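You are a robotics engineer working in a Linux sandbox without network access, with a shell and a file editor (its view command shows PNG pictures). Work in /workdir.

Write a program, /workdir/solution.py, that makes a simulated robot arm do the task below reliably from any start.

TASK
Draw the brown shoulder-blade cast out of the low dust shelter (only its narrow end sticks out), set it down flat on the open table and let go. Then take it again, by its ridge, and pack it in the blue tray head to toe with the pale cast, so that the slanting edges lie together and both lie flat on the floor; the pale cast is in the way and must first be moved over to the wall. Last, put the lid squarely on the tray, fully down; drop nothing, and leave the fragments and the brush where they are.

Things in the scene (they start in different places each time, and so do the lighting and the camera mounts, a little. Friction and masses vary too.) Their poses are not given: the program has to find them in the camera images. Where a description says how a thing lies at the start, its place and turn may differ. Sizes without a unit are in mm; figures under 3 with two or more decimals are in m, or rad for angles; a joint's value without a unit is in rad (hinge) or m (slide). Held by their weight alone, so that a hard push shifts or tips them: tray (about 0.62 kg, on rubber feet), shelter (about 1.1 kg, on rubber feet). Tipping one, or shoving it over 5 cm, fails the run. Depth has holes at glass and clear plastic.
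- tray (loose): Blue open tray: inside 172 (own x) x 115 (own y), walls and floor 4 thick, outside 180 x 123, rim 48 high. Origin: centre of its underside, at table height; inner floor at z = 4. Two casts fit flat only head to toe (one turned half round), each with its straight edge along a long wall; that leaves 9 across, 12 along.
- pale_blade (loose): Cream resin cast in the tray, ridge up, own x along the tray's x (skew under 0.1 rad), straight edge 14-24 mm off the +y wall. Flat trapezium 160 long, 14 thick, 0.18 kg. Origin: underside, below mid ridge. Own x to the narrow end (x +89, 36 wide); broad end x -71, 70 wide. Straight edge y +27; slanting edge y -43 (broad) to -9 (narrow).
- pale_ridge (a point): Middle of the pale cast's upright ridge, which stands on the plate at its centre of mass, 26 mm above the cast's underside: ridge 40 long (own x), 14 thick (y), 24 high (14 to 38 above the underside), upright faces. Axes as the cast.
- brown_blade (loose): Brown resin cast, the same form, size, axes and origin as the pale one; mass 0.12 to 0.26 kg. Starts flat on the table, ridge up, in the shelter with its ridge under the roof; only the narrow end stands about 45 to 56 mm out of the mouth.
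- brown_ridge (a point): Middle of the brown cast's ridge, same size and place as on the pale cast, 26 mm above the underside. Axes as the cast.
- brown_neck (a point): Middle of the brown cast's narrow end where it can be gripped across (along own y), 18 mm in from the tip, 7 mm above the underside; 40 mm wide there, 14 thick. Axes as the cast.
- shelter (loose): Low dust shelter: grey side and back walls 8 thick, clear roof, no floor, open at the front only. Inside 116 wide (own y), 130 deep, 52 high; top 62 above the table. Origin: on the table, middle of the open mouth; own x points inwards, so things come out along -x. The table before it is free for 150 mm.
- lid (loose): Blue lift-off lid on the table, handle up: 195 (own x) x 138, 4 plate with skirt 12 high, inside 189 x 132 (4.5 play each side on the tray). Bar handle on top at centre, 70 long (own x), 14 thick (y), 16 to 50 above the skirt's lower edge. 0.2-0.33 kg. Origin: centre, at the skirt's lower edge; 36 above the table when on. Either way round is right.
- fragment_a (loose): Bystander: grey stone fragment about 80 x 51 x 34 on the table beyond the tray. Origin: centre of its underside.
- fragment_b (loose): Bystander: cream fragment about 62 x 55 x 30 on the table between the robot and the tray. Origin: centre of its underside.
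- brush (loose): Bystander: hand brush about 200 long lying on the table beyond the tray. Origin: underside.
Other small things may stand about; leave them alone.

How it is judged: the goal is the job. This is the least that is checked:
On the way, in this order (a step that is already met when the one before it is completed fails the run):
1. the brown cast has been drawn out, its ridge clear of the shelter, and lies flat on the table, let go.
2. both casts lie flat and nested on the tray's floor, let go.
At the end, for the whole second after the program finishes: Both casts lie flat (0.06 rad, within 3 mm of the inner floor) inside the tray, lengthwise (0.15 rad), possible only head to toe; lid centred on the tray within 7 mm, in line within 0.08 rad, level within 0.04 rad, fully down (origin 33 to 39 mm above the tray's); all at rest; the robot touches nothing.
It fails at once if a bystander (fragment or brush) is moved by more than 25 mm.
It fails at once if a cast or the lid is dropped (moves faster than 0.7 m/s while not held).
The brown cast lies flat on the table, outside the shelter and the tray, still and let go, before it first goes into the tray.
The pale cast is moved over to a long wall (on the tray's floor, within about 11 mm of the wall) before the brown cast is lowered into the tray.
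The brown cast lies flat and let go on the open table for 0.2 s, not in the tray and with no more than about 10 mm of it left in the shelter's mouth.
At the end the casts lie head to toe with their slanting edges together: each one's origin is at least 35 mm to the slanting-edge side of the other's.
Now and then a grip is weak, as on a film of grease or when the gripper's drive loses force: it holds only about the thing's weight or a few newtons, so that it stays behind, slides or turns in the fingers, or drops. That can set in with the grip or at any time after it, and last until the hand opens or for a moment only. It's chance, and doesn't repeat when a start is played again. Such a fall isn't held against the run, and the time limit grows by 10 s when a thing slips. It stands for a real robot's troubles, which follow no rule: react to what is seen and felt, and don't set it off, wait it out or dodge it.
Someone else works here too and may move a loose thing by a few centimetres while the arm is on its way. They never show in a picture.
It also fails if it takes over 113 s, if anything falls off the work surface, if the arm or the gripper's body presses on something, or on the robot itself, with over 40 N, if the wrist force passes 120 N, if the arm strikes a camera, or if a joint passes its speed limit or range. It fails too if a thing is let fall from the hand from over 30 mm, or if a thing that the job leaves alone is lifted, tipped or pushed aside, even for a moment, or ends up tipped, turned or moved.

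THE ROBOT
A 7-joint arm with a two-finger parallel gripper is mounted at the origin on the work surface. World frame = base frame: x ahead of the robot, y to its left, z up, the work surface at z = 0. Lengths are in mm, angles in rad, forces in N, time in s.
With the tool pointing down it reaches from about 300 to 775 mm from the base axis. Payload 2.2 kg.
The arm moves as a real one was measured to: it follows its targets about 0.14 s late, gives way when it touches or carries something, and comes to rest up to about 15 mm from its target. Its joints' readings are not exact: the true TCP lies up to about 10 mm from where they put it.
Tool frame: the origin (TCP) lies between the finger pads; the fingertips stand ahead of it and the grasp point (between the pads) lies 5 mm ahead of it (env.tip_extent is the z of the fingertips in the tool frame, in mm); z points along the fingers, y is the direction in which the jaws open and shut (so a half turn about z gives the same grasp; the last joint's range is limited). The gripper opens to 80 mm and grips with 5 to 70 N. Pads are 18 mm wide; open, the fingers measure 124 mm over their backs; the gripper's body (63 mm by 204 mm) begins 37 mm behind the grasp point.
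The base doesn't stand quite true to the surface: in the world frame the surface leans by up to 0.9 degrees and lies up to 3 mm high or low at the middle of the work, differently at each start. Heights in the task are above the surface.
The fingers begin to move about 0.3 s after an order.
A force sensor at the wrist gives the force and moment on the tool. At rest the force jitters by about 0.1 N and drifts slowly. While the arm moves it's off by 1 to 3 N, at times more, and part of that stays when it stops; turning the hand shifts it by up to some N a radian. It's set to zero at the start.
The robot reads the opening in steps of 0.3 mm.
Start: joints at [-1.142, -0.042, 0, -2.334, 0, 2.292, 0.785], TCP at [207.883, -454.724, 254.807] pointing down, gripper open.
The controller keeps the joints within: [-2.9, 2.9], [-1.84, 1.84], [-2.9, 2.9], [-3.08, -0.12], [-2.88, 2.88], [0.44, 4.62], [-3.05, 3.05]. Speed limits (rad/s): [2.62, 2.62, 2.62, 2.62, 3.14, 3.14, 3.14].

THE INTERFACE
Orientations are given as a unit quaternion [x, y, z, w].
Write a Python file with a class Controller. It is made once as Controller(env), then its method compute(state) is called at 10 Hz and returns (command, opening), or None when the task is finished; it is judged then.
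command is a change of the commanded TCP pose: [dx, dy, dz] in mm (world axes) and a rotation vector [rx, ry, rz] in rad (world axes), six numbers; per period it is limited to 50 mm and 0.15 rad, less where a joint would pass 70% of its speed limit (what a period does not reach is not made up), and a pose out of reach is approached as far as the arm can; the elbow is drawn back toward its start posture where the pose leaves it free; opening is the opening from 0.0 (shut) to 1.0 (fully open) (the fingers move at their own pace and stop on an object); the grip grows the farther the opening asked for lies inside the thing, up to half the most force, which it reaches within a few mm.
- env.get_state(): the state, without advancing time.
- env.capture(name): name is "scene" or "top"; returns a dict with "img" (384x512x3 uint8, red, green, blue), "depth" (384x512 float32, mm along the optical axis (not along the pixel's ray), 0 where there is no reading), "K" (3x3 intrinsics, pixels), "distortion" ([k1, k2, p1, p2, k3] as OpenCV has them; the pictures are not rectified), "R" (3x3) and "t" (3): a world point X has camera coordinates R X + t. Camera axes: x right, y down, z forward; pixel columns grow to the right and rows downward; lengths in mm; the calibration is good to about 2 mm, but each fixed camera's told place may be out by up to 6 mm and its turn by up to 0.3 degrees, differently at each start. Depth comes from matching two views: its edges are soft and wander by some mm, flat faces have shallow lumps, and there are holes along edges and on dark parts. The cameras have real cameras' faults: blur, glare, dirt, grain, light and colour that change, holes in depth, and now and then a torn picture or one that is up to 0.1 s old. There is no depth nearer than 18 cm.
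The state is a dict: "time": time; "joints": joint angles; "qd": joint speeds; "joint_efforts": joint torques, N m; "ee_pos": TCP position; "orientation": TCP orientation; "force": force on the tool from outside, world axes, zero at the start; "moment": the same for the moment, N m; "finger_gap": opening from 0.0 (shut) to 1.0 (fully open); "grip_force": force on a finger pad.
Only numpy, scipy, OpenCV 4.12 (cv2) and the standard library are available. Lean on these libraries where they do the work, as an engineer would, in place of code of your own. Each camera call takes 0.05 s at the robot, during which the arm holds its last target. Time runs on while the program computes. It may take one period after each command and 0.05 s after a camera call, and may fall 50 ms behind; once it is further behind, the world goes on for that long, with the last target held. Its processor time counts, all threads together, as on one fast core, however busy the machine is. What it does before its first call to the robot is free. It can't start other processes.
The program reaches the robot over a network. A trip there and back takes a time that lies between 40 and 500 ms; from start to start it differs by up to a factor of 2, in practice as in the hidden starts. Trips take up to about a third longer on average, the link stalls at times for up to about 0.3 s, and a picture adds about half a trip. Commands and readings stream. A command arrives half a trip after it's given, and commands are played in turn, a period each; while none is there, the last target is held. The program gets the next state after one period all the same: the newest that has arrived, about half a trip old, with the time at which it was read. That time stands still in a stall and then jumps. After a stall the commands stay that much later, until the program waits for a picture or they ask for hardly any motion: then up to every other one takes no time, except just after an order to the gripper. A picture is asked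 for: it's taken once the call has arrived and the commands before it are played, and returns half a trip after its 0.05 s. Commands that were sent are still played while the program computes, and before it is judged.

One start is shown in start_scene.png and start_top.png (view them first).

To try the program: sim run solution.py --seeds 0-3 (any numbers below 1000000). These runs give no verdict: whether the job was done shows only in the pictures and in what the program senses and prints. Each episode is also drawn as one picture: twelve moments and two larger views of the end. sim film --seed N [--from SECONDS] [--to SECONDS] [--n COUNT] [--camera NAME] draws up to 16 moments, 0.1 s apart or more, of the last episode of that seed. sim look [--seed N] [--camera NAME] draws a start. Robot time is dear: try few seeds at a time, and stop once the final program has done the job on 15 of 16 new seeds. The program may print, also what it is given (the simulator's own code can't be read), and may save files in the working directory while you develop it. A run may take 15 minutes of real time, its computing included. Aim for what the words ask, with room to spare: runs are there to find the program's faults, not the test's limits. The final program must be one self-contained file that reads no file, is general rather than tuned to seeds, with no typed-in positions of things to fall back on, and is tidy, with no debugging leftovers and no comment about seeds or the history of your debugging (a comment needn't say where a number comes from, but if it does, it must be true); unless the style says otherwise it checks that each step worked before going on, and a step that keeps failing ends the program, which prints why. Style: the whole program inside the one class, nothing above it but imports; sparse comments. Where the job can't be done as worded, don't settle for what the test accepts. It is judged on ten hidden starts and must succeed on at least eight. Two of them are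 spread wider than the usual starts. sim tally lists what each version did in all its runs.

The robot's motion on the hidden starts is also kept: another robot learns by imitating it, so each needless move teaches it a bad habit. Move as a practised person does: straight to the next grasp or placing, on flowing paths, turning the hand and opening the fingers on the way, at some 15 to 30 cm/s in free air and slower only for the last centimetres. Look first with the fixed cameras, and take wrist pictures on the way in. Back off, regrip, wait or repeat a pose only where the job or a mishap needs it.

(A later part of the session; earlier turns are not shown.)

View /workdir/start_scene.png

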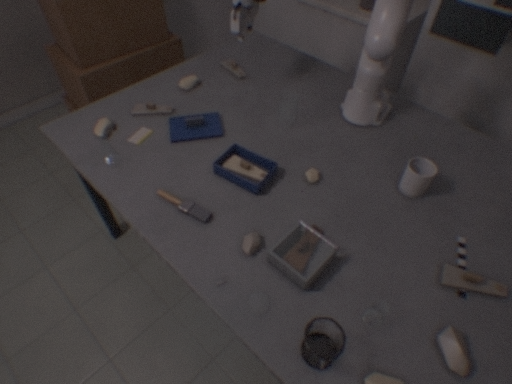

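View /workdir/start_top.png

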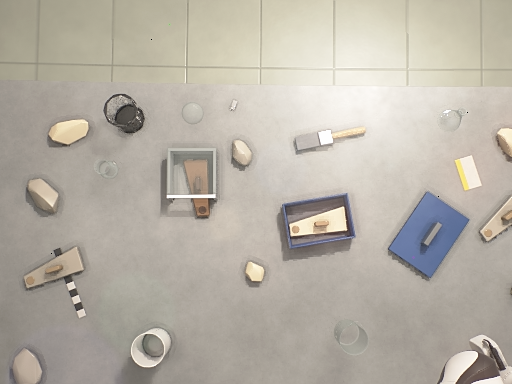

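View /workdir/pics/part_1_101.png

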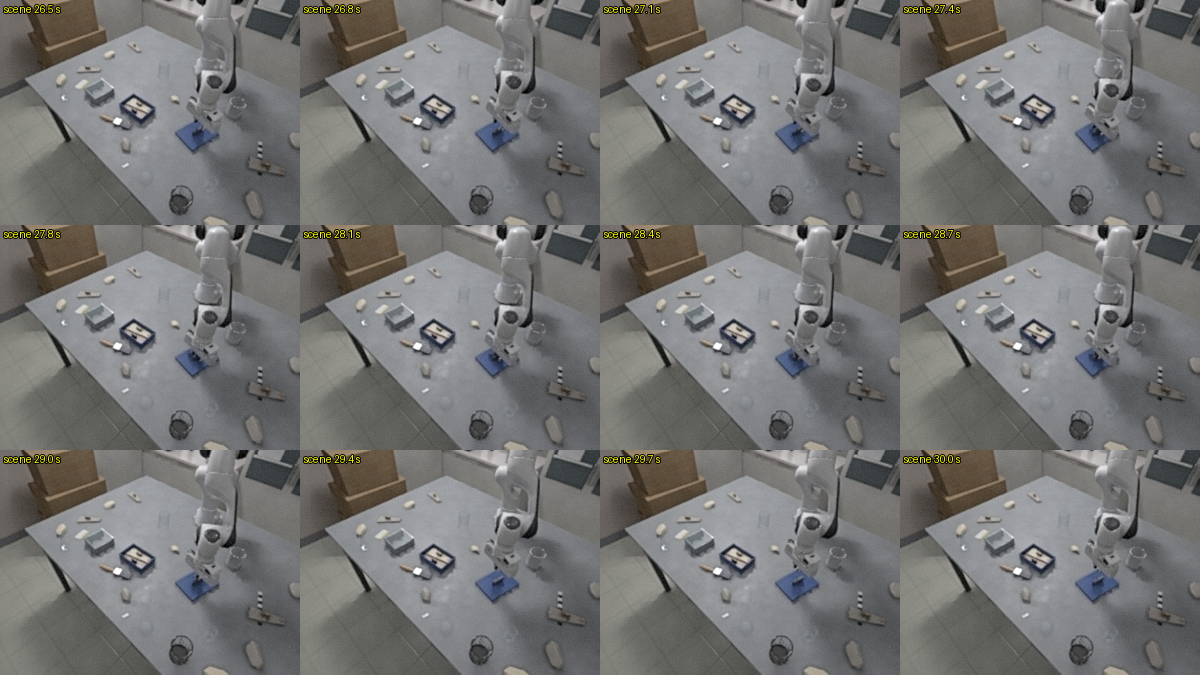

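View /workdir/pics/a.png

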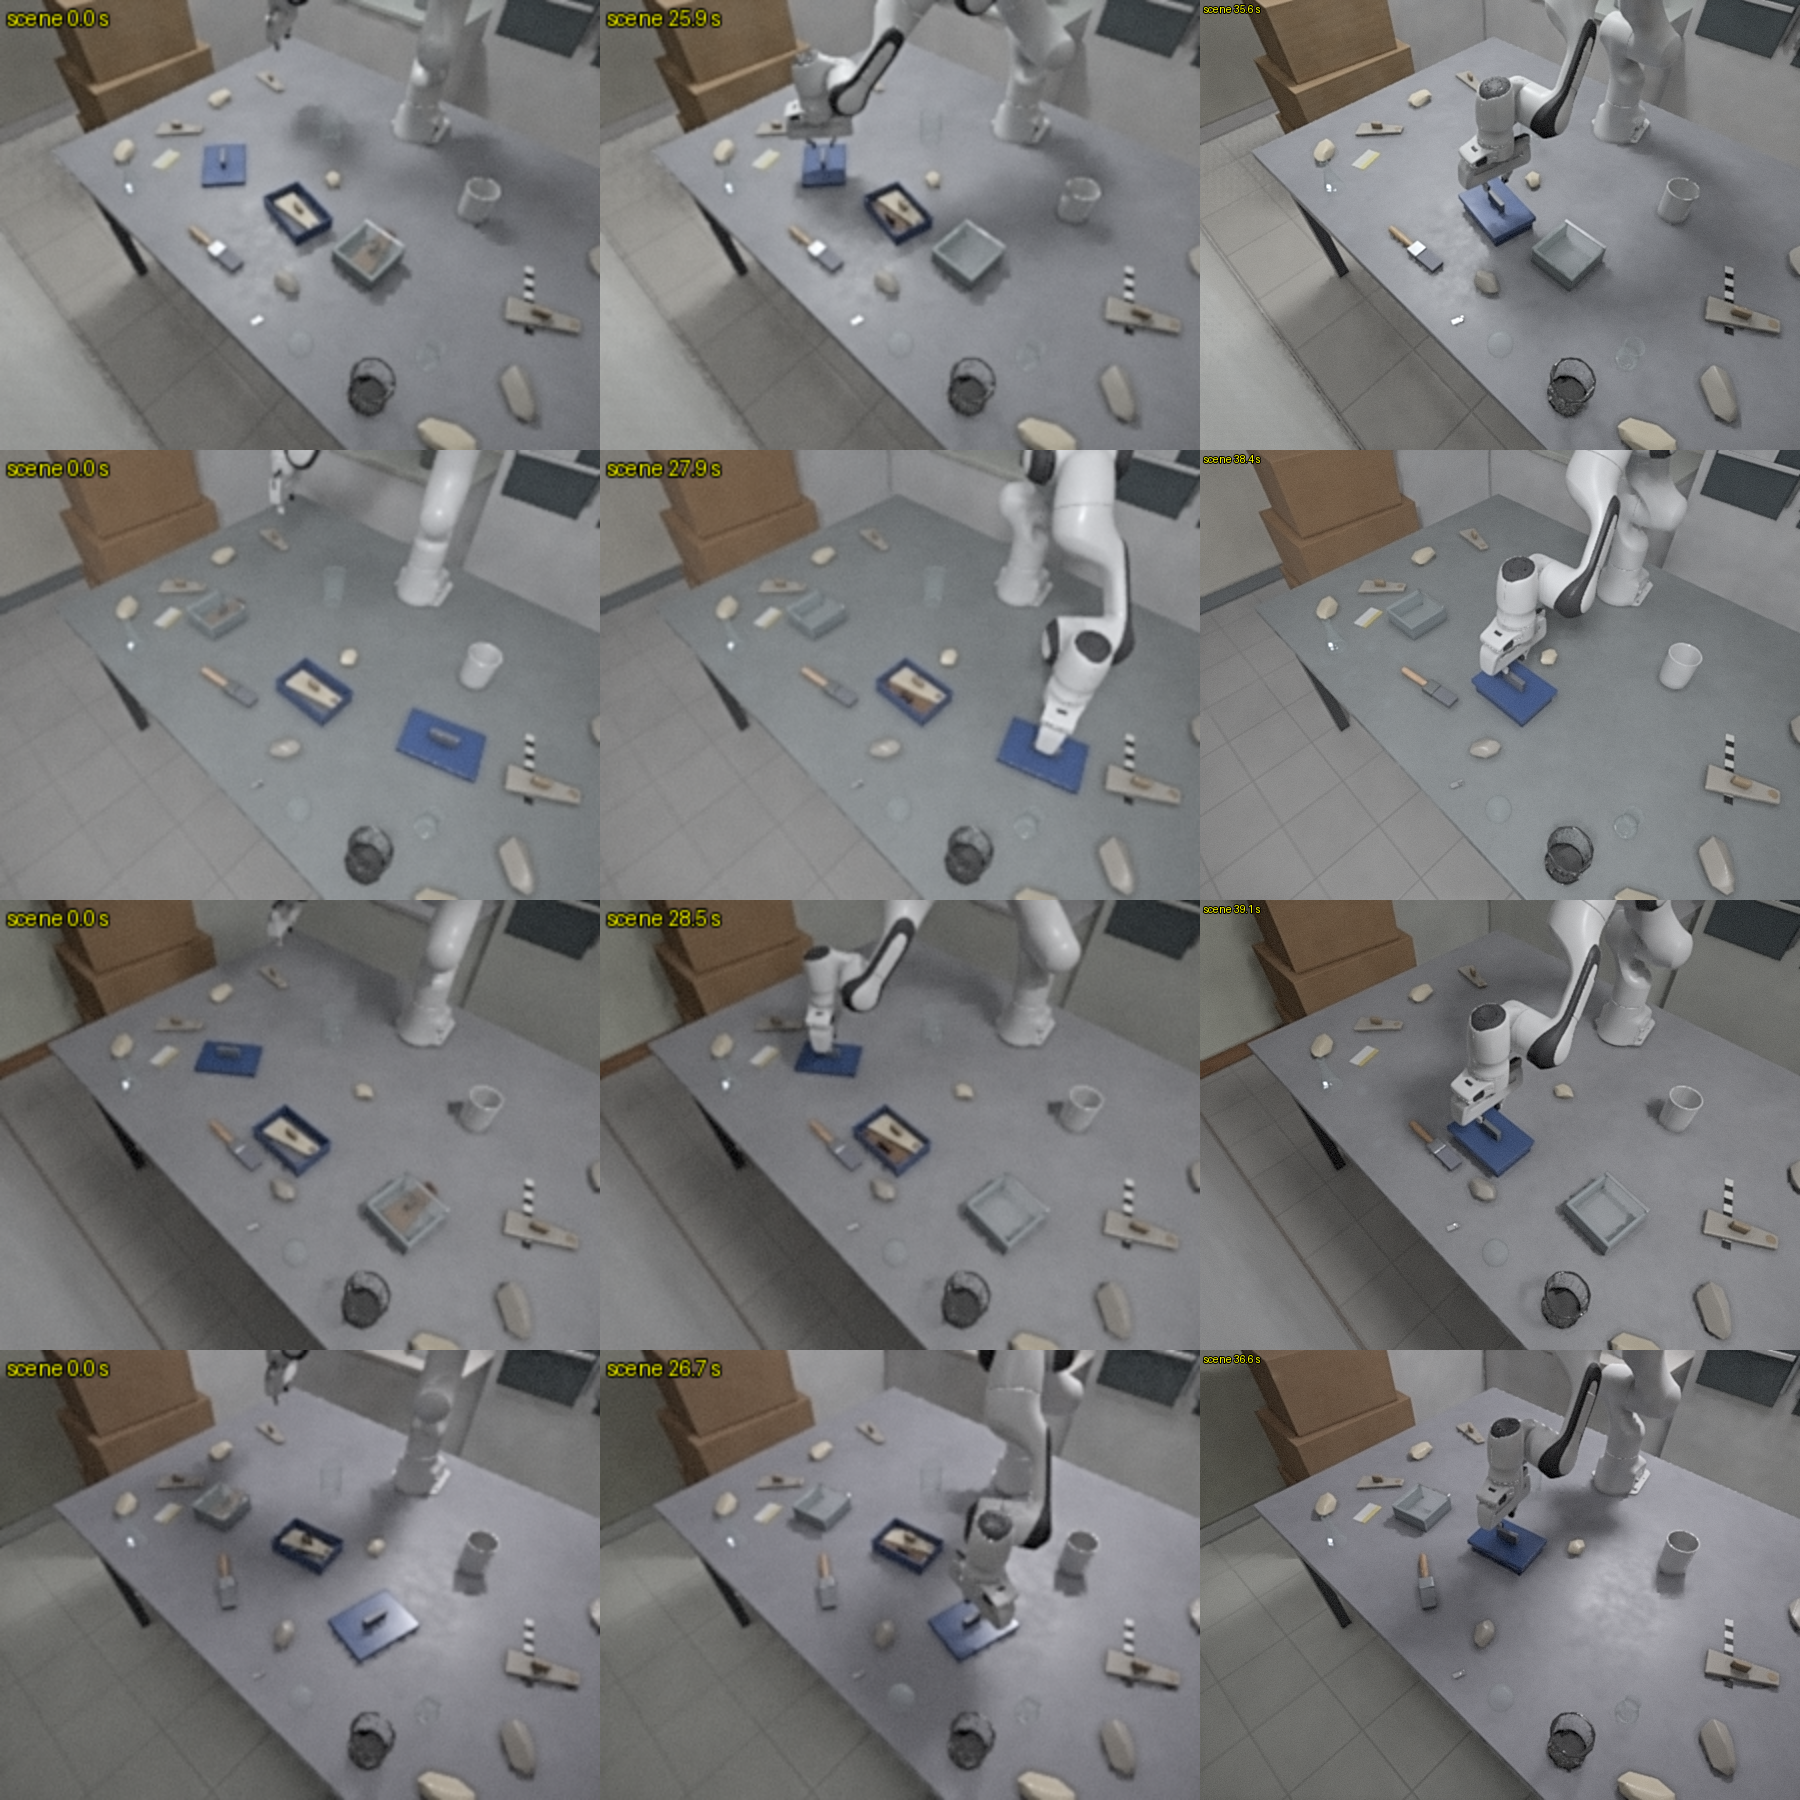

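```bash
cd /workdir && sim run solution.py --seeds 108-111; cat > mont.py <<'E'
import cv2, numpy as np, sys, glob
rows=[]
for s in sys.argv[1:]:
    f=max(glob.glob(f'pics/film_*_{s}.png'),key=lambda p:int(p.split('_')[1]))
    im=cv2.imread(f)
    rows.append(np.hstack([cv2.resize(im[0:225,0:300],(600,450)), cv2.resize(im[450:675,0:300],(600,450)), im[675:,600:]]))
cv2.imwrite('pics/a.png',np.vstack(rows))
E
python3 mont.py 108 109 110 111
```

View /workdir/pics/a.png

```text
seed 108: ran (36.28 s, 0.38 s of it while the program computed)
  peaks (forces smoothed over 0.04 s; joint_speed as a share of its limit): {'wrist_N': 8.54, 'joint_speed': 0.41}; upsets: ['lid was moved 27 mm at 21.2 s']
  printed:
    Done: the casts are nested and the lid is on.
seed 109: ran (38.12 s, 0.23 s of it while the program computed)
  peaks (forces smoothed over 0.04 s; joint_speed as a share of its limit): {'wrist_N': 15.45, 'joint_speed': 0.61}
  printed:
    Done: the casts are nested and the lid is on.
seed 110: ran (38.81 s, 0.53 s of it while the program computed)
  peaks (forces smoothed over 0.04 s; joint_speed as a share of its limit): {'wrist_N': 17.49, 'joint_speed': 0.55}
  printed:
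    Done: the casts are nested and the lid is on.
seed 111: ran (37.81 s, 0.21 s of it while the program computed)
  peaks (forces smoothed over 0.04 s; joint_speed as a share of its limit): {'wrist_N': 15.85, 'joint_speed': 0.61}
  printed:
    Done: the casts are nested and the lid is on.
seed 108 drawn, picture: /workdir/pics/film_69_108.png
seed 109 drawn, picture: /workdir/pics/film_69_109.png
seed 110 drawn, picture: /workdir/pics/film_69_110.png
seed 111 drawn, picture: /workdir/pics/film_69_111.png
4 run
```

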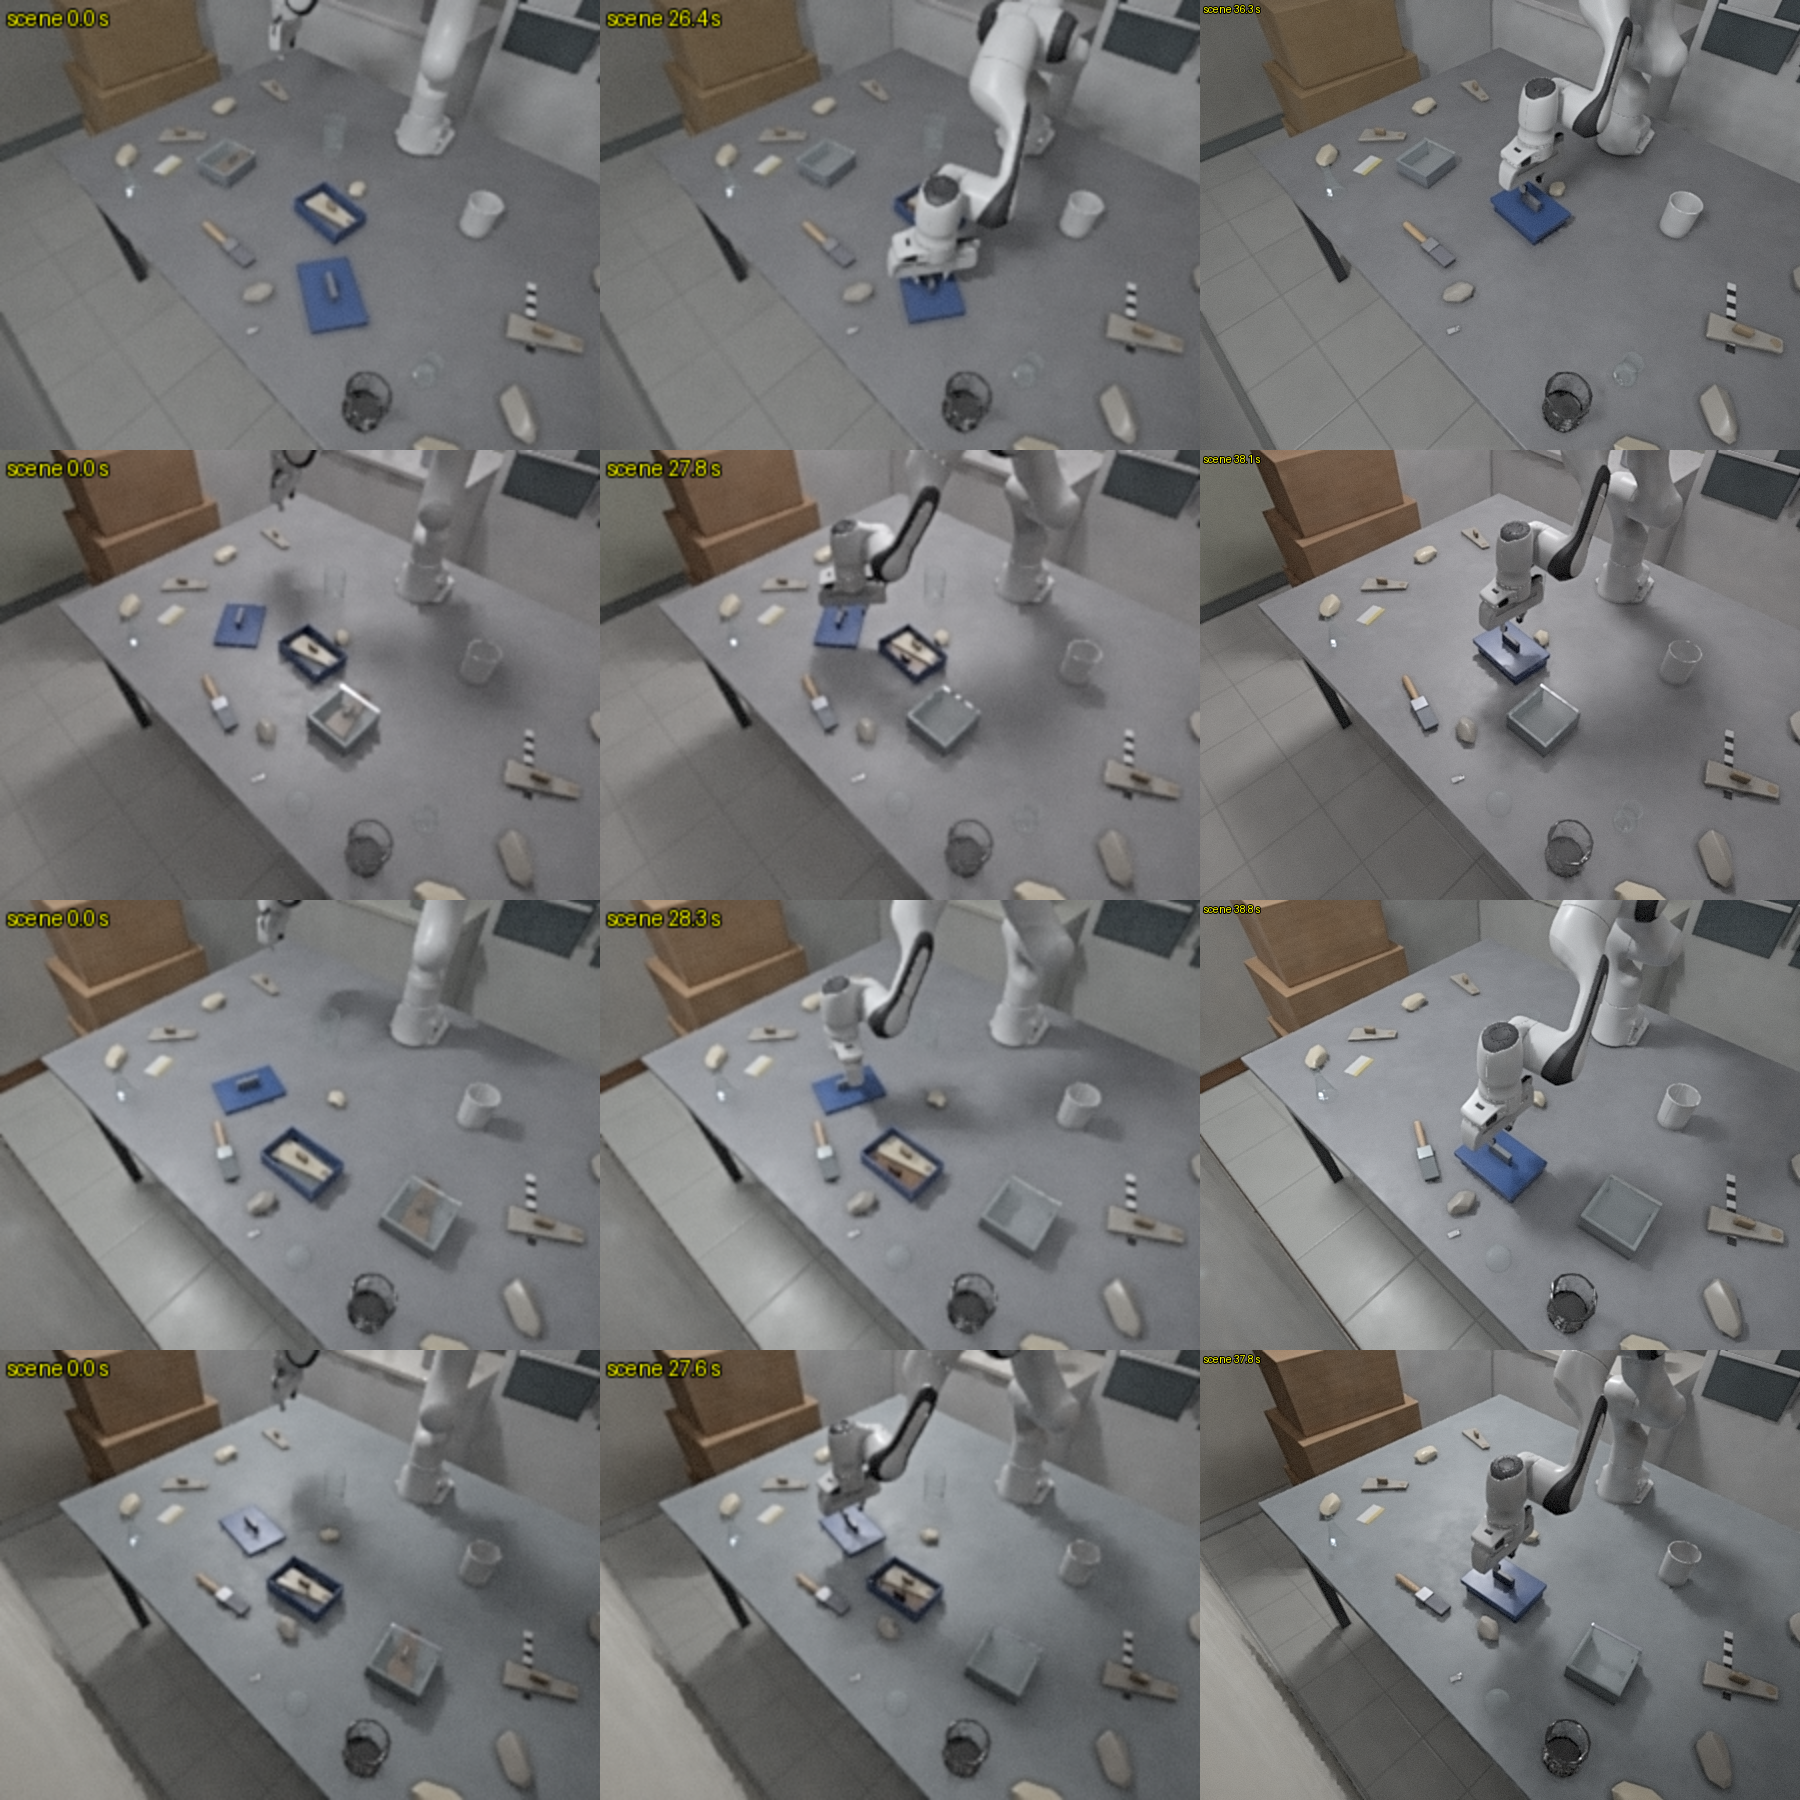

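```bash
cd /workdir && sim run solution.py --seeds 112-115; python3 mont.py 112 113 114 115; sim tally | tail -4
```

View /workdir/pics/a.png

```text
seed 112: ran (50.66 s, 0.81 s of it while the program computed)
  peaks (forces smoothed over 0.04 s; joint_speed as a share of its limit): {'wrist_N': 17.3, 'joint_speed': 0.55}
  printed:
    9.8 s, draw_out: the brown cast is not clear of the shelter
    38.5 s, put_lid_on: the lid one slipped from the fingers
    Done: the casts are nested and the lid is on.
seed 113: ran (35.33 s, 0.25 s of it while the program computed)
  peaks (forces smoothed over 0.04 s; joint_speed as a share of its limit): {'wrist_N': 12.23, 'joint_speed': 0.6}
  printed:
    Done: the casts are nested and the lid is on.
seed 114: ran (38.55 s, 0.27 s of it while the program computed)
  peaks (forces smoothed over 0.04 s; joint_speed as a share of its limit): {'wrist_N': 18.19, 'joint_speed': 0.56}
  printed:
    Done: the casts are nested and the lid is on.
seed 115: ran (35.9 s, 0.28 s of it while the program computed)
  peaks (forces smoothed over 0.04 s; joint_speed as a share of its limit): {'wrist_N': 8.75, 'joint_speed': 0.54}
  printed:
    Done: the casts are nested and the lid is on.
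seed 112 drawn, picture: /workdir/pics/film_73_112.png
seed 113 drawn, picture: /workdir/pics/film_73_113.png
seed 114 drawn, picture: /workdir/pics/film_73_114.png
seed 115 drawn, picture: /workdir/pics/film_73_115.png
4 run
version 12, dev.py: 6 runs, on seeds 30-35; peak wrist force 17 N, highest fall 13 mm, largest shift of a thing to be left alone 0 mm
version 13, dev.py: 1 runs, on seeds 30; peak wrist force 13 N, highest fall 0 mm, largest shift of a thing to be left alone 0 mm
version 14, inj.py: 2 runs, on seeds 14,17; peak wrist force 20 N, highest fall 21 mm, largest shift of a thing to be left alone 0 mm
version 15, solution.py as it stands: 16 runs, on seeds 100-115; peak wrist force 18 N, highest fall 1 mm, largest shift of a thing to be left alone 0 mm
```

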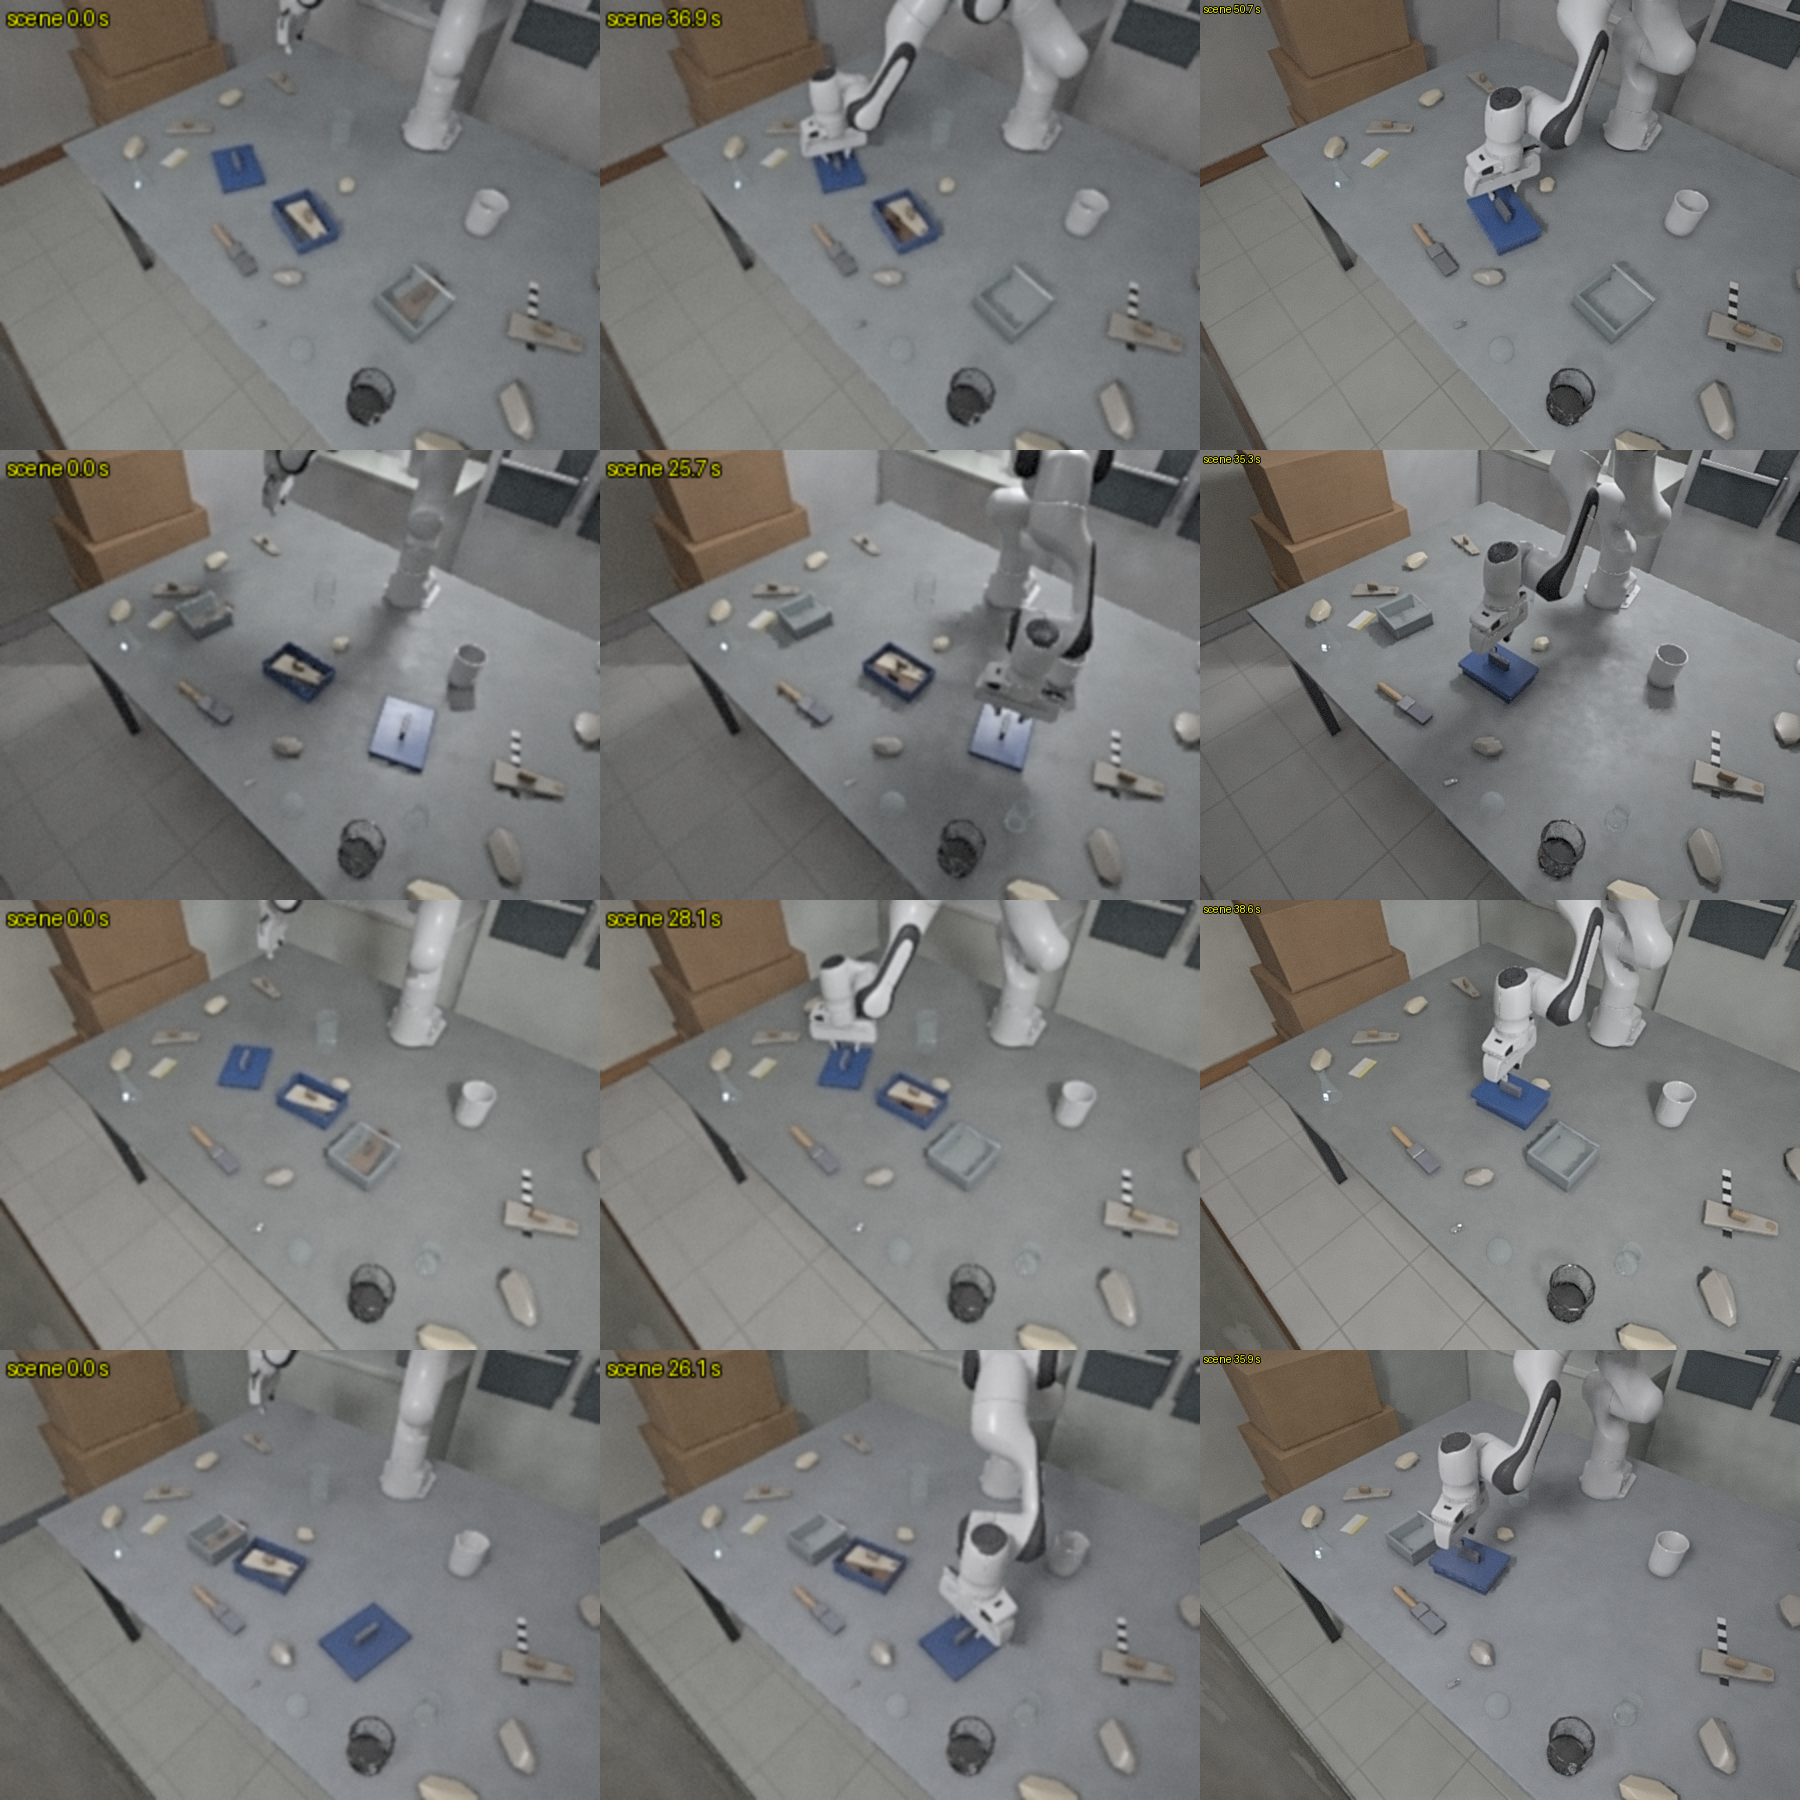

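```bash
cd /workdir && sim film --seed 112 --from 5.5 --to 17 --n 16 --camera top; sim film --seed 108 --from 23 --to 30 --n 8 --camera top
```

```text
picture: /workdir/pics/part_2_112.png
picture: /workdir/pics/part_3_108.png
```

View /workdir/pics/part_2_112.png

View /workdir/pics/part_3_108.png

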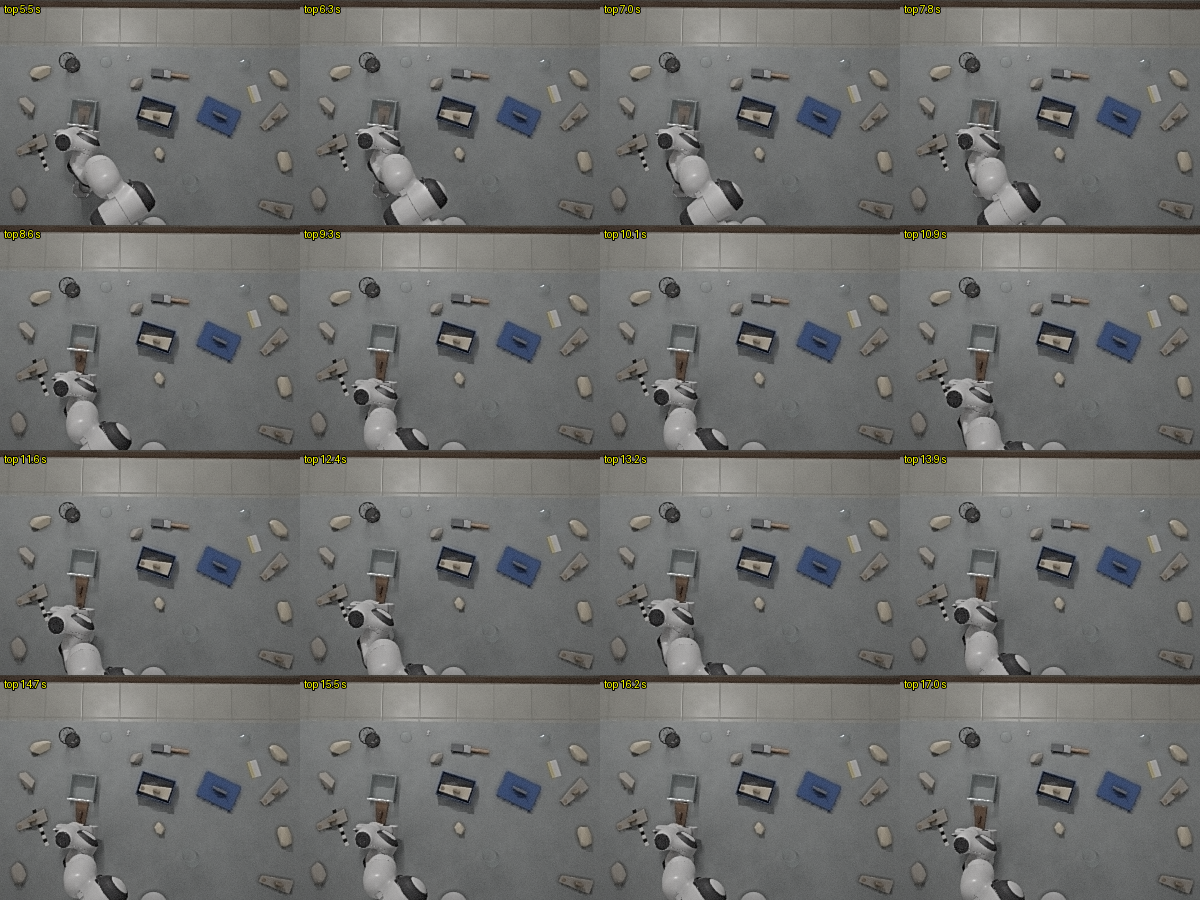

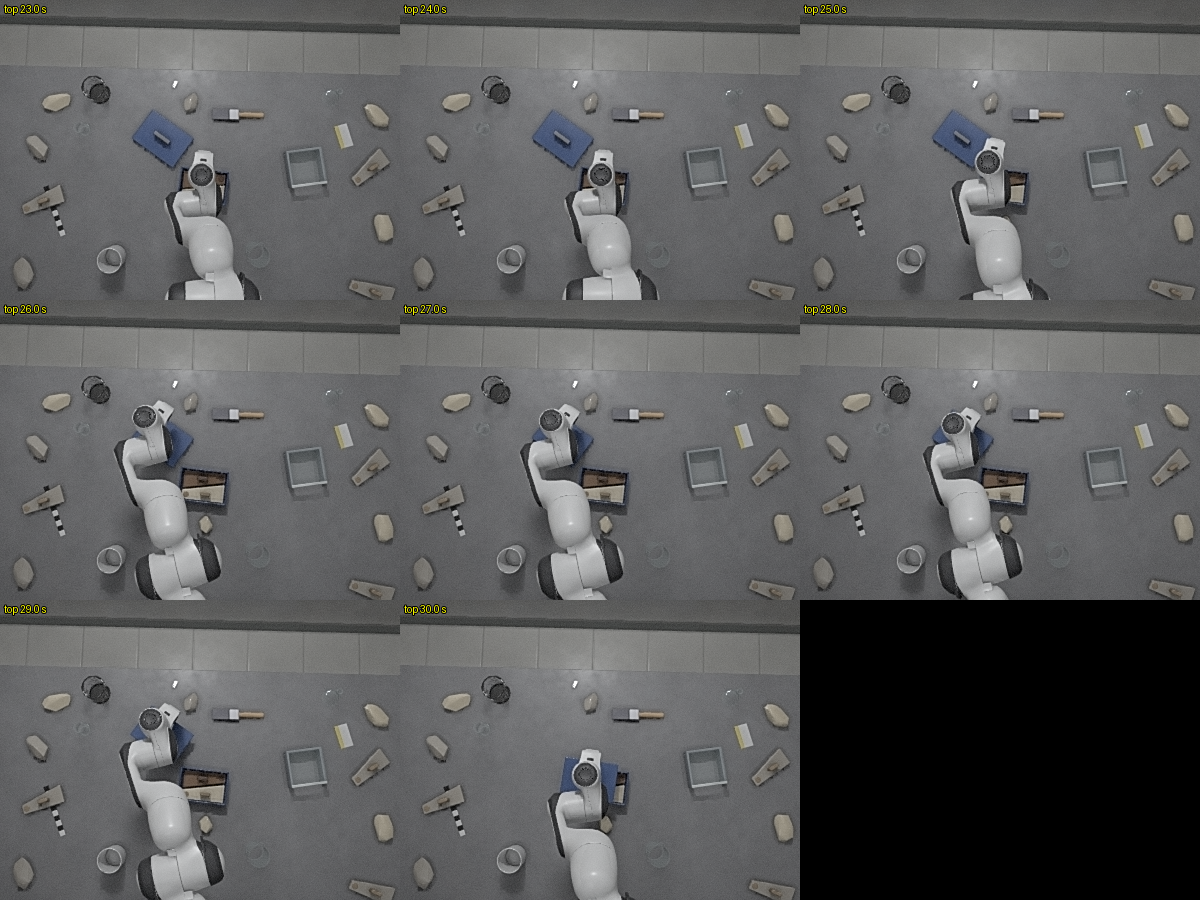

